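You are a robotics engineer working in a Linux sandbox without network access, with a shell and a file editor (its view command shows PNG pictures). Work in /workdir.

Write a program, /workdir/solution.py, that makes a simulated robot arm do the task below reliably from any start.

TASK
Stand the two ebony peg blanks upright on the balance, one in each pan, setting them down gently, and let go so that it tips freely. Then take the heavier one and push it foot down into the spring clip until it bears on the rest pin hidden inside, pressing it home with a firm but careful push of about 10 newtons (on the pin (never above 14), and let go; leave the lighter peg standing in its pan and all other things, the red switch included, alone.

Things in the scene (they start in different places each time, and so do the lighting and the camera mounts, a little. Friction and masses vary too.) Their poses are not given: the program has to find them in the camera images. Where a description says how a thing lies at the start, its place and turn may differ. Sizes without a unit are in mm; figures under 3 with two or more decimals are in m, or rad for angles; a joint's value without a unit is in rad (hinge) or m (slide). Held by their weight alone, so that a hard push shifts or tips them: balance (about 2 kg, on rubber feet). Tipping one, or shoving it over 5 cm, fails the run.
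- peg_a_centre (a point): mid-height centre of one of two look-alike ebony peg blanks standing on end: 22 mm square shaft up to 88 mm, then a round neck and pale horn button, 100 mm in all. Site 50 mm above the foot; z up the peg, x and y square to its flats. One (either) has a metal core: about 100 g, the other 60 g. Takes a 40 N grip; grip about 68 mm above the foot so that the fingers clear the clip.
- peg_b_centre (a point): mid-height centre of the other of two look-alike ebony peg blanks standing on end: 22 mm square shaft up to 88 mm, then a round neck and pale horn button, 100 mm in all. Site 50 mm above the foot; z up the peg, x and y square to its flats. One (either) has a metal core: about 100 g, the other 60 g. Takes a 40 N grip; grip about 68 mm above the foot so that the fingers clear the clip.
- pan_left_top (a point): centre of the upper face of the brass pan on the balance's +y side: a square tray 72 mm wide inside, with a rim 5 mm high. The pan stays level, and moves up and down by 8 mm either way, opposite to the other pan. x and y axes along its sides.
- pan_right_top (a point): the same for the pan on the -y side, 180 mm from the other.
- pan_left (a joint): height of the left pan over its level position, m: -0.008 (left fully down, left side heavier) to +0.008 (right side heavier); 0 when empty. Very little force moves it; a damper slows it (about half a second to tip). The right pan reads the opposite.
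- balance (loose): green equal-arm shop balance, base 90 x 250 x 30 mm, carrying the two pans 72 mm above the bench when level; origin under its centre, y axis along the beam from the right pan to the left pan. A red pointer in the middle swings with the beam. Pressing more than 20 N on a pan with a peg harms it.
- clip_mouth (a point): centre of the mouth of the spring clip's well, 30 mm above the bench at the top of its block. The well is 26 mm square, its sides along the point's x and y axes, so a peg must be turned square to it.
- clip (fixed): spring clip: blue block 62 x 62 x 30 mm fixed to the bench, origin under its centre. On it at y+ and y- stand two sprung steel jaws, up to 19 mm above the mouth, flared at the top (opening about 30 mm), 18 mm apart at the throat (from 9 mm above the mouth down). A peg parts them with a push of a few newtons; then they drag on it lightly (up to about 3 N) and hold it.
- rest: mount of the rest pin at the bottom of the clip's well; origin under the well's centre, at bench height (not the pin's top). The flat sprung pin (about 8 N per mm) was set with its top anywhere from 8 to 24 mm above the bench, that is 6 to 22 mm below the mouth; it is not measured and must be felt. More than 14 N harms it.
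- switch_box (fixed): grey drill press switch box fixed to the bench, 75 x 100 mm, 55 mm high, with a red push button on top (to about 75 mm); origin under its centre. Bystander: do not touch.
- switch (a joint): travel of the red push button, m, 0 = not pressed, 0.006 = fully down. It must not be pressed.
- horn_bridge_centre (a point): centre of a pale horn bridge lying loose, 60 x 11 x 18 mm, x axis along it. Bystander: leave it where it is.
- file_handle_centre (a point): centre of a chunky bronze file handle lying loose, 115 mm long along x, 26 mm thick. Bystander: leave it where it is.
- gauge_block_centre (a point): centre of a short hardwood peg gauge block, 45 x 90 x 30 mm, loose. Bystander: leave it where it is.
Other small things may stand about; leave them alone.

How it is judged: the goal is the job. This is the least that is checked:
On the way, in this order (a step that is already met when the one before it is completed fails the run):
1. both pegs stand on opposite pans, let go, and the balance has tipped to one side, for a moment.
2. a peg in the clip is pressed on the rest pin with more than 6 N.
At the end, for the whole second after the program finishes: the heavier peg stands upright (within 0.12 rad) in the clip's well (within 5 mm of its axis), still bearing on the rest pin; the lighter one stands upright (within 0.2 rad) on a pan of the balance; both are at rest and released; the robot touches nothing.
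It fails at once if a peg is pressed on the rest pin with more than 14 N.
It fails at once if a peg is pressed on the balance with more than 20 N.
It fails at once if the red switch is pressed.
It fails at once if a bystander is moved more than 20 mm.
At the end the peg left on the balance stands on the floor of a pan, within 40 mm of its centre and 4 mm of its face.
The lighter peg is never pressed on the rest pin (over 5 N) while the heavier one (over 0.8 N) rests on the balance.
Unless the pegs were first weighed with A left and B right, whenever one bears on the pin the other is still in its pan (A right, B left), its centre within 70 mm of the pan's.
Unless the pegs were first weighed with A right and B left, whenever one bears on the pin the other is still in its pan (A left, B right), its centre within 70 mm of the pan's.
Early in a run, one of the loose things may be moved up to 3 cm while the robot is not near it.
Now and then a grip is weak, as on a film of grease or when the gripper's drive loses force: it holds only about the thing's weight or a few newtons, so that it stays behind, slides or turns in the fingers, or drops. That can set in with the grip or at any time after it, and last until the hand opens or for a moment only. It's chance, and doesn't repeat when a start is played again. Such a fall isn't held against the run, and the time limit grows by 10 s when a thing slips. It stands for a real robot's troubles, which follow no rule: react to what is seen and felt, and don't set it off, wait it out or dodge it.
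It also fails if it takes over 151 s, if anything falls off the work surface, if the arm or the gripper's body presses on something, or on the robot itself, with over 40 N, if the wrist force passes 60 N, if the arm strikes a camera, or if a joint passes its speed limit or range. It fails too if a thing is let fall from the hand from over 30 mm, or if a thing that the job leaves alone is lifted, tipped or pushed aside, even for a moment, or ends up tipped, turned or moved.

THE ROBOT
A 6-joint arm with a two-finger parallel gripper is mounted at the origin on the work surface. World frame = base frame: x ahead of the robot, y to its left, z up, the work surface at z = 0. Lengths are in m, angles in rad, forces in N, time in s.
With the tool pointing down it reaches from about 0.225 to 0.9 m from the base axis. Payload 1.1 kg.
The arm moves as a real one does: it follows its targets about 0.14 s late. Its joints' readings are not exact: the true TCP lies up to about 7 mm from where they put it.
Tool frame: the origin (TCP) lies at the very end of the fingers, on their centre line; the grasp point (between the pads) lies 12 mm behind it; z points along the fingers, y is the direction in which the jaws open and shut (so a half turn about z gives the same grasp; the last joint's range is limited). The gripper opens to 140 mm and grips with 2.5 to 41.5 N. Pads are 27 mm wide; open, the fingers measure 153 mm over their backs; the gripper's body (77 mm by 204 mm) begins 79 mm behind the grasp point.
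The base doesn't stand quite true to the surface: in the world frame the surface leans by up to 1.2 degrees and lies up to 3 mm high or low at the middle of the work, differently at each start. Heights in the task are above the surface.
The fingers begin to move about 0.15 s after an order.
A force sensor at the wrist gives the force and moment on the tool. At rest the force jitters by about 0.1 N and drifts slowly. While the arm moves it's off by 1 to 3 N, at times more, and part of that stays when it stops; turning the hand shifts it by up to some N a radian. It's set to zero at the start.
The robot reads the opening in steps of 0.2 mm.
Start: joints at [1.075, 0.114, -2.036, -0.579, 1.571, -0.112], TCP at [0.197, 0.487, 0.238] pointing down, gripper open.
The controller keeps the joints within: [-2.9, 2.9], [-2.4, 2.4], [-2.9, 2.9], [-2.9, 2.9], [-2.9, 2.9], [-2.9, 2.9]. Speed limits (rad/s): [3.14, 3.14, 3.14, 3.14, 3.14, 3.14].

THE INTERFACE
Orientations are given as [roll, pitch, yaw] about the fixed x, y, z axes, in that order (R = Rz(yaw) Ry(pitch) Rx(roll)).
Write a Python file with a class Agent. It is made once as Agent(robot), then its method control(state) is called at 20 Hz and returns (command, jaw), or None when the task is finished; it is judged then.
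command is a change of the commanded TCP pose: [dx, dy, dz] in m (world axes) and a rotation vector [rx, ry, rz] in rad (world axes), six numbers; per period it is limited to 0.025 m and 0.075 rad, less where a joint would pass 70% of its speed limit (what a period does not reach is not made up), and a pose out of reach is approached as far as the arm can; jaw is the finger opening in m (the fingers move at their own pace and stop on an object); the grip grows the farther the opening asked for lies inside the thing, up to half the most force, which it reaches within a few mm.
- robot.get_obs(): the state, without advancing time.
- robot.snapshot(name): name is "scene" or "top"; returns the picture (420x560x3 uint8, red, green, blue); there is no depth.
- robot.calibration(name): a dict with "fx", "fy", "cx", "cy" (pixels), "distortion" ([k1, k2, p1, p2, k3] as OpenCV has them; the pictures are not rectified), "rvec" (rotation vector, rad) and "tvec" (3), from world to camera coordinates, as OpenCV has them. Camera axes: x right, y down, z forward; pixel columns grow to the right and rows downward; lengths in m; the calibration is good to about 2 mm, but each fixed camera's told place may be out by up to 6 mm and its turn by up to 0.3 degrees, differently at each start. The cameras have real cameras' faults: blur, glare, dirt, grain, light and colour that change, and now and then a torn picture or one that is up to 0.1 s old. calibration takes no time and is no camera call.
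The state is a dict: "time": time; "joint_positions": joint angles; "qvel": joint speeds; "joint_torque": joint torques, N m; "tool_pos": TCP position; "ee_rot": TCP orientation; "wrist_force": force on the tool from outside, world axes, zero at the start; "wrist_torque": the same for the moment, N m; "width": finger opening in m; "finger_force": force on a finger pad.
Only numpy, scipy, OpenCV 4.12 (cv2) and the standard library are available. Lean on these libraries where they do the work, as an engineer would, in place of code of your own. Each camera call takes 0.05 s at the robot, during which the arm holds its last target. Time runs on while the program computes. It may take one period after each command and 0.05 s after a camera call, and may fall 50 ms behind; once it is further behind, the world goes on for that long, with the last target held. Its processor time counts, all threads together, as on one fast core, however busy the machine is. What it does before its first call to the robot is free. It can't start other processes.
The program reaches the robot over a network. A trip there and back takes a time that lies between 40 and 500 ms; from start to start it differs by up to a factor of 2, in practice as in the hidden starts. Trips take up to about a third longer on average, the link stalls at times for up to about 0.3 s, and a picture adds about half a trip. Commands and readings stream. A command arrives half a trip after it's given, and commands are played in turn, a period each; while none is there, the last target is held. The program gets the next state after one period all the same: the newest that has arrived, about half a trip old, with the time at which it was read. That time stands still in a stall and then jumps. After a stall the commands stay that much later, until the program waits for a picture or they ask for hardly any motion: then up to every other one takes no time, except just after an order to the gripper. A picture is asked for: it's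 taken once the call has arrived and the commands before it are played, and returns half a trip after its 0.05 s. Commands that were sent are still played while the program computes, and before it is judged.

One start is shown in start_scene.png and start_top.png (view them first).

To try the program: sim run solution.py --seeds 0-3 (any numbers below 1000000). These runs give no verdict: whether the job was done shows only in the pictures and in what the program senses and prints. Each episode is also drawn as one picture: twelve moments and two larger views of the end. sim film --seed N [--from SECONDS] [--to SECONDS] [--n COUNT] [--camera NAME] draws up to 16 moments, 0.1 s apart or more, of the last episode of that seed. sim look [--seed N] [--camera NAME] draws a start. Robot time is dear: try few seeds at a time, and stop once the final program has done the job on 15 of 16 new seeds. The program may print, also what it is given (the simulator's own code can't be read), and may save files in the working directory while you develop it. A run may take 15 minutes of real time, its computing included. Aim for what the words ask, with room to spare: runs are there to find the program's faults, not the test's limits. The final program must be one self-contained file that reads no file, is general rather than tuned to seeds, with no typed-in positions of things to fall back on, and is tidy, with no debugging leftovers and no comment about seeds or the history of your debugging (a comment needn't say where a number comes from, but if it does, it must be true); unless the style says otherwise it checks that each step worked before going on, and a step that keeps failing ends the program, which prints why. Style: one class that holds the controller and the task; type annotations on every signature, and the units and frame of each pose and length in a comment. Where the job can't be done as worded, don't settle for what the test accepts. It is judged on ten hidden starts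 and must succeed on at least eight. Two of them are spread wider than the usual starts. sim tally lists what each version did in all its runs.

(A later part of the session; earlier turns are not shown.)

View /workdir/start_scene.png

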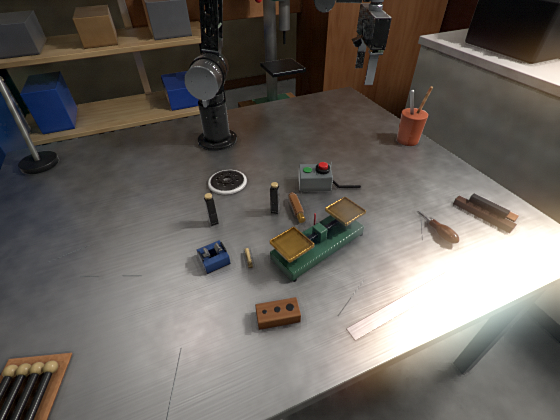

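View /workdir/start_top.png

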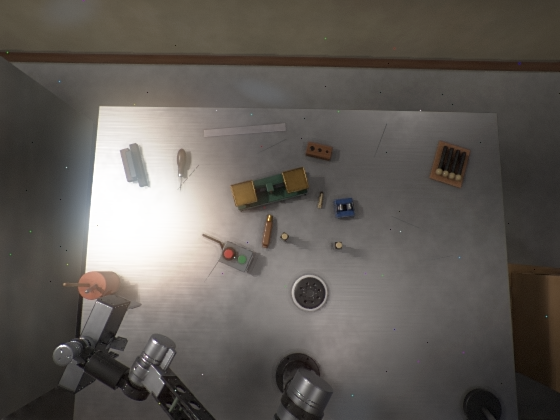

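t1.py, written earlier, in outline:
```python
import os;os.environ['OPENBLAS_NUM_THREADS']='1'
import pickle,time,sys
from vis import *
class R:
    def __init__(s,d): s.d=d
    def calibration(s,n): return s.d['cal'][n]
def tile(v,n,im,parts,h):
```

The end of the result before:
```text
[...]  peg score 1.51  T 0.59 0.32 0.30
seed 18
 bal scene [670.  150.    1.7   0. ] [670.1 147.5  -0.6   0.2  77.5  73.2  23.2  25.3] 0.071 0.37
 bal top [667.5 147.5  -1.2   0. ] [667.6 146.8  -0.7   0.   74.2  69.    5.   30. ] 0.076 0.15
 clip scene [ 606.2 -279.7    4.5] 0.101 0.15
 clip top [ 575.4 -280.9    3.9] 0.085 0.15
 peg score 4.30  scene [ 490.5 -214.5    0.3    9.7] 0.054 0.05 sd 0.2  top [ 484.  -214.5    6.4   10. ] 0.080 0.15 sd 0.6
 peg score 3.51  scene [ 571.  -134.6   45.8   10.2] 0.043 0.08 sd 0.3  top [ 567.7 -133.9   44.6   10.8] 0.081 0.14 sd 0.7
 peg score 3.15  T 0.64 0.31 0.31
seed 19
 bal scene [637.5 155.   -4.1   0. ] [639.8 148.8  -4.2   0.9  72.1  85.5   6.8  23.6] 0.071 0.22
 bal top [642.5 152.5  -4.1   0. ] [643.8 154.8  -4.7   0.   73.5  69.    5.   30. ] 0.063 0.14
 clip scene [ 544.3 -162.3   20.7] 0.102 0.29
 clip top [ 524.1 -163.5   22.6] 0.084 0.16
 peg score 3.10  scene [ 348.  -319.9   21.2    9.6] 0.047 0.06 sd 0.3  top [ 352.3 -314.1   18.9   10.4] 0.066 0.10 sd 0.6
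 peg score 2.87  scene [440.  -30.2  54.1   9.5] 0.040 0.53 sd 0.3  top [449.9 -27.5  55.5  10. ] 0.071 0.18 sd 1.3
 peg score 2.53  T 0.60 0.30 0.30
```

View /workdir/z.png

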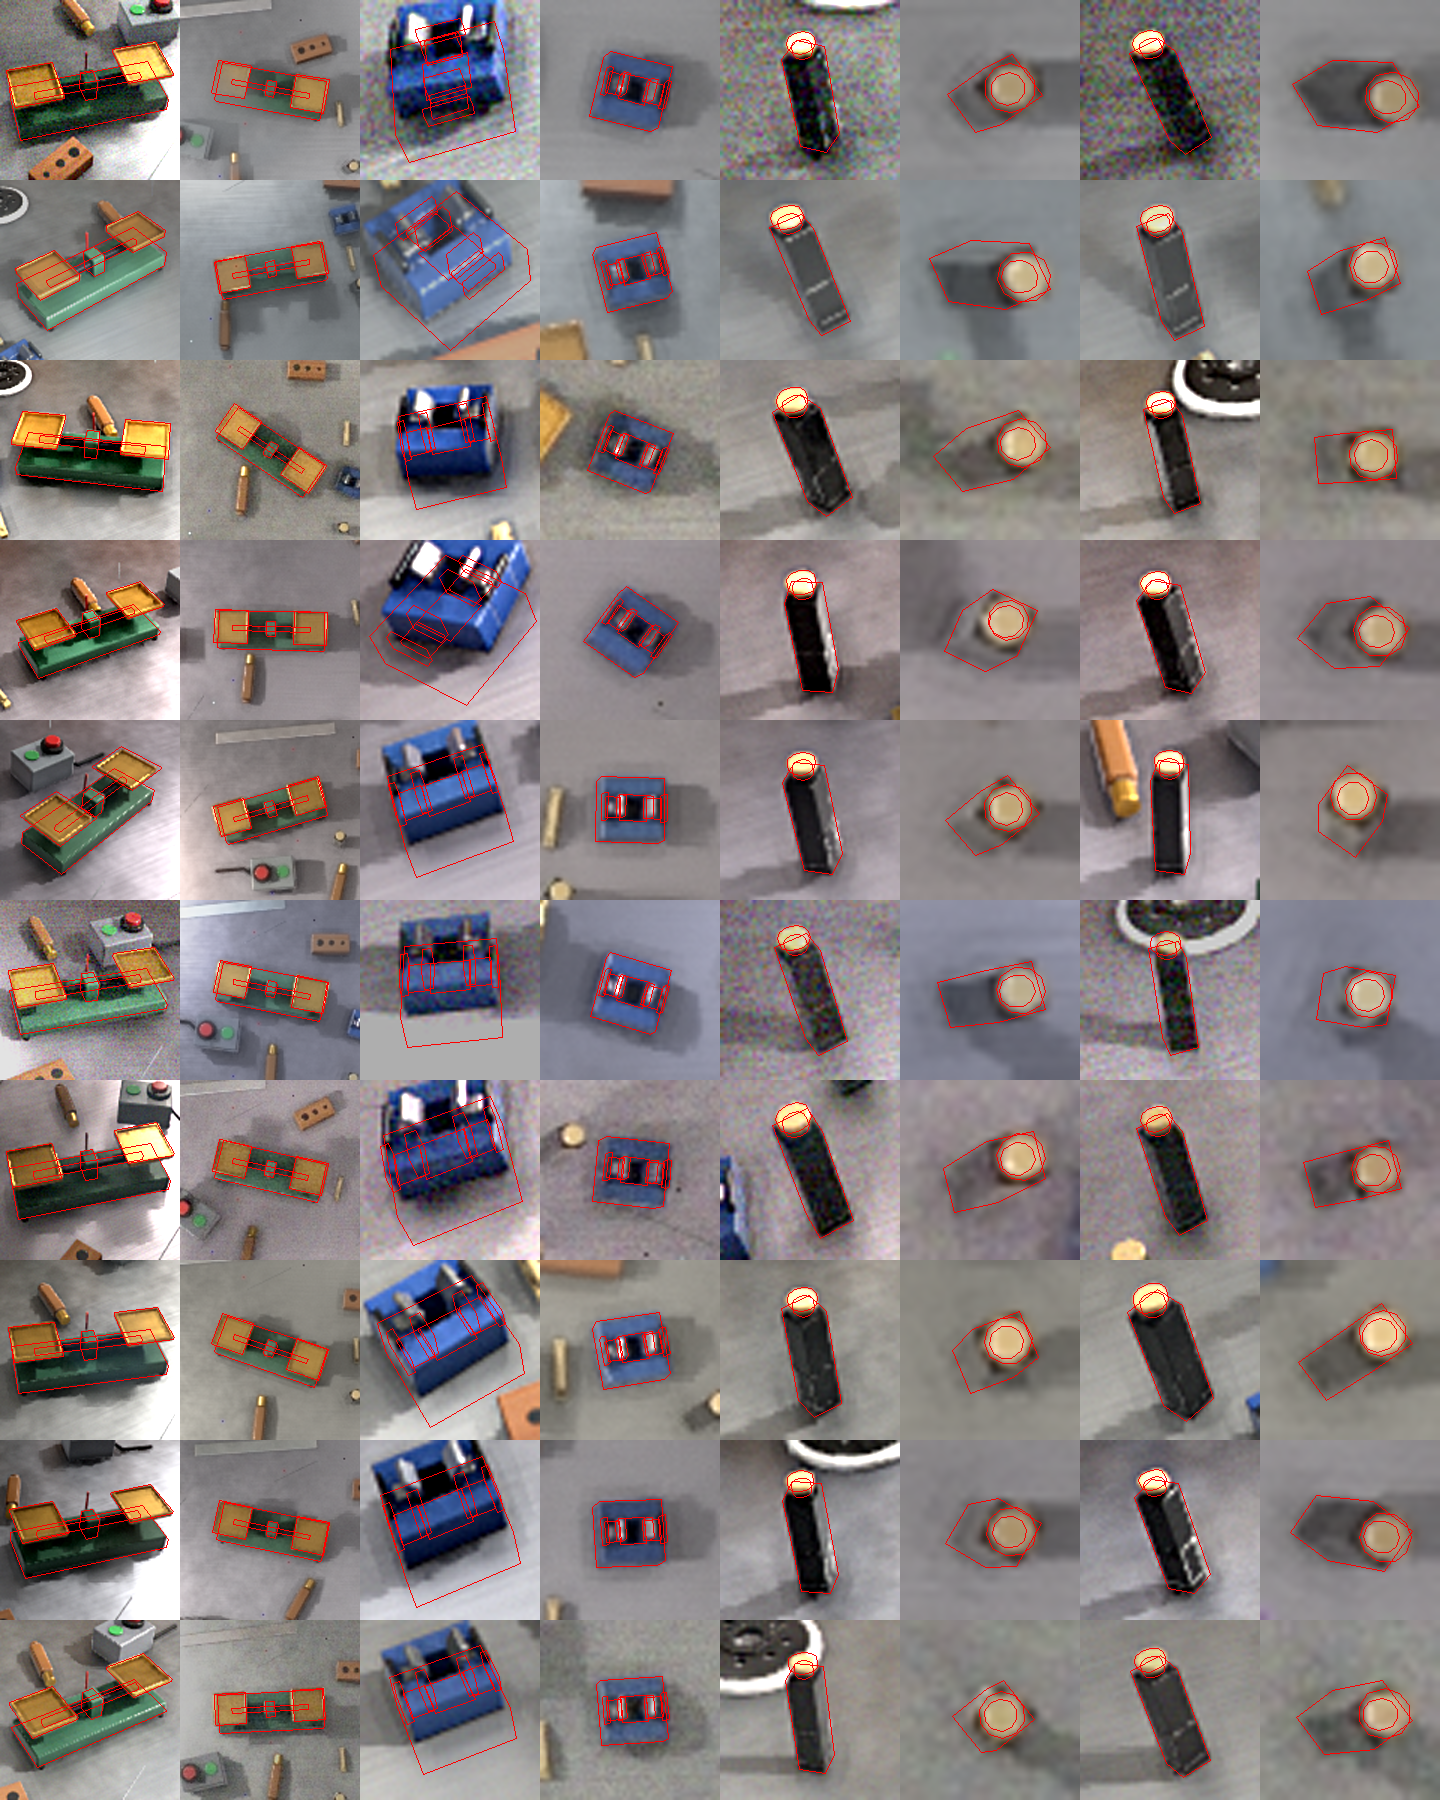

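```bash
cd /workdir; cat > exp_body.py <<'E'

import pickle
class Agent(Vis):
    def __init__(s,robot):
        super().__init__(robot); s.g=None; s.log=[]; s.pics=[]; s.tag=''
    def control(s,st):
        s.st=st
        if s.g is None: s.pos=st['tool_pos'].copy(); s.yaw=st['ee_rot'][2]; s.jaw=.07; s.g=s.run()
        c=next(s.g,None)
        s.log.append((s.tag,st,s.pos.copy(),s.jaw))
        if c is None:
            pickle.dump(dict(log=s.log,pics=s.pics,cal={n:s.robot.calibration(n) for n in('scene','top')}),open('/workdir/data/exp.pkl','wb')); return None
        return c,s.jaw
    def snap(s,*ns):
        for n in ns: s.pics.append((n,s.robot.snapshot(n),s.pos.copy(),s.yaw))
    def wait(s,t):
        for _ in range(int(t*20)): yield np.zeros(6)
    def move(s,p,yaw=None,v=.25):
        yaw=s.yaw if yaw is None else yaw
        d=np.array(p)-s.pos; dy=yaw-s.yaw; n=int(20*max(np.linalg.norm(d)/v,abs(dy)/.8,.4))
        u=np.diff((1-np.cos(np.linspace(0,np.pi,n+1)))/2)
        for k in u:
            s.pos=s.pos+k*d; s.yaw+=k*dy; yield np.r_[k*d,0,0,k*dy]
    def down(s,v,f,zmin):
        f0=s.st['wrist_force'][2]
        while s.st['wrist_force'][2]-f0<f and s.pos[2]>zmin:
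            s.pos=s.pos-[0,0,v/20]; yield np.r_[0,0,-v/20,0,0,0]
    def run(s):
        p=[.484,-.2145]
        yield from s.move([*p,.2],np.radians(20)); yield from s.wait(.5); s.snap('scene','top')
        s.tag='grasp';yield from s.move([*p,.056],v=.12); yield from s.wait(.5); s.snap('scene')
        s.jaw=.0; yield from s.wait(2.5); s.snap('scene')
        s.tag='lift';yield from s.move([*p,.17],v=.12); yield from s.wait(1); s.snap('scene')
        c=np.array([.5754,-.2809]); y=np.radians(4); ex=s.turn(y)[:2,0]
        yield from s.move([*(c+.027*ex),.17],y); yield from s.wait(.5); s.snap('scene','top')
        yield from s.move([*(c+.027*ex),.098],v=.08); yield from s.wait(1)
        s.tag='touch'; yield from s.down(.003,4,.07); yield from s.wait(1.5); s.snap('scene')
        s.tag='over';z=s.pos[2]; yield from s.move(s.pos+[0,0,.03]); yield from s.move([*c,z+.03]);yield from s.move([*c,z+.022]); yield from s.wait(1); s.snap('scene')
        s.tag='ins'; yield from s.down(.002,8,z-.025); yield from s.wait(1.5); s.snap('scene')
        s.jaw=.06; yield from s.wait(1.5)
E
cat vis.py exp_body.py > exp.py; sim run exp.py --seeds 18
cat > pl.py <<'E'
import pickle,sys,numpy as np,cv2
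def plot(series,out,W=1800,H=230):
    ims=[]
    for name,t,ys in series:
        im=np.full((H,W,3),255,np.uint8); ys=np.array(ys).reshape(len(t),-1); lo,hi=ys.min(),ys.max()+1e-9
        X=lambda t:(60+(t-T0)/(T1-T0)*(W-70)); T0,T1=t[0],t[-1]; Y=lambda y:H-15-(y-lo)/(hi-lo)*(H-30)
        for y in np.linspace(lo,hi,6): cv2.line(im,(60,int(Y(y))),(W,int(Y(y))),(220,)*3); cv2.putText(im,'%.2f'%y,(0,int(Y(y))),0,.4,(0,0,0))
        for x in range(int(T0)+1,int(T1)+1,max(1,int((T1-T0)/40))): cv2.line(im,(int(X(x)),0),(int(X(x)),H),(230,)*3);cv2.putText(im,str(x),(int(X(x)),H-2),0,.4,(0,0,0))
        for y,c in zip(ys.T,[(0,0,255),(0,160,0),(255,0,0)]): cv2.polylines(im,[np.c_[X(t),Y(y)].astype(np.int32)],False,c,1,16)
        cv2.putText(im,name,(70,15),0,.5,(0,0,0)); ims.append(im)
    cv2.imwrite(out,cv2.vconcat(ims))
if __name__=='__main__':
    d=pickle.load(open(sys.argv[1],'rb')); L=d['log']
    if len(sys.argv)>2: L=[l for l in L if float(sys.argv[2])<l[1]['time']<float(sys.argv[3])]
    g=lambda k:np.array([l[1][k] for l in L]); t=g('time'); c=np.array([l[2] for l in L])
    plot([('F',t,g('wrist_force')),('T',t,g('wrist_torque')),('z',t,np.c_[g('tool_pos')[:,2],c[:,2]]*1e3),('err',t,np.clip((g('tool_pos')-c)*1e3,-4,4)),('w',t,np.minimum(g('width')*1e3,32)),('ff',t,g('finger_force'))],'p.png')
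E
python3 pl.py data/exp.pkl
python3 - <<'E'
from t1 import *
d=pickle.load(open('data/exp.pkl','rb'));v=Vis(R(d));o=[]
for n,im,p,y in d['pics']:
    c=v.project(n,p)[0].astype(int);o.append(cv2.resize(im[c[1]-55:c[1]+55,c[0]-45:c[0]+45,::-1],None,fx=4,fy=4,interpolation=2))
o+=[o[0]*0]*(10-len(o));cv2.imwrite('z.png',cv2.vconcat([cv2.hconcat(o[:5]),cv2.hconcat(o[5:])]))
E
```

View /workdir/p.png

View /workdir/z.png

```text
seed 18: ran (32.16 s)
  peaks (forces smoothed over 0.04 s; joint_speed as a share of its limit): {'wrist_N': 9.63, 'joint_speed': 0.34}
seed 18 drawn, picture: /workdir/pics/film_21_18.png
1 run
```

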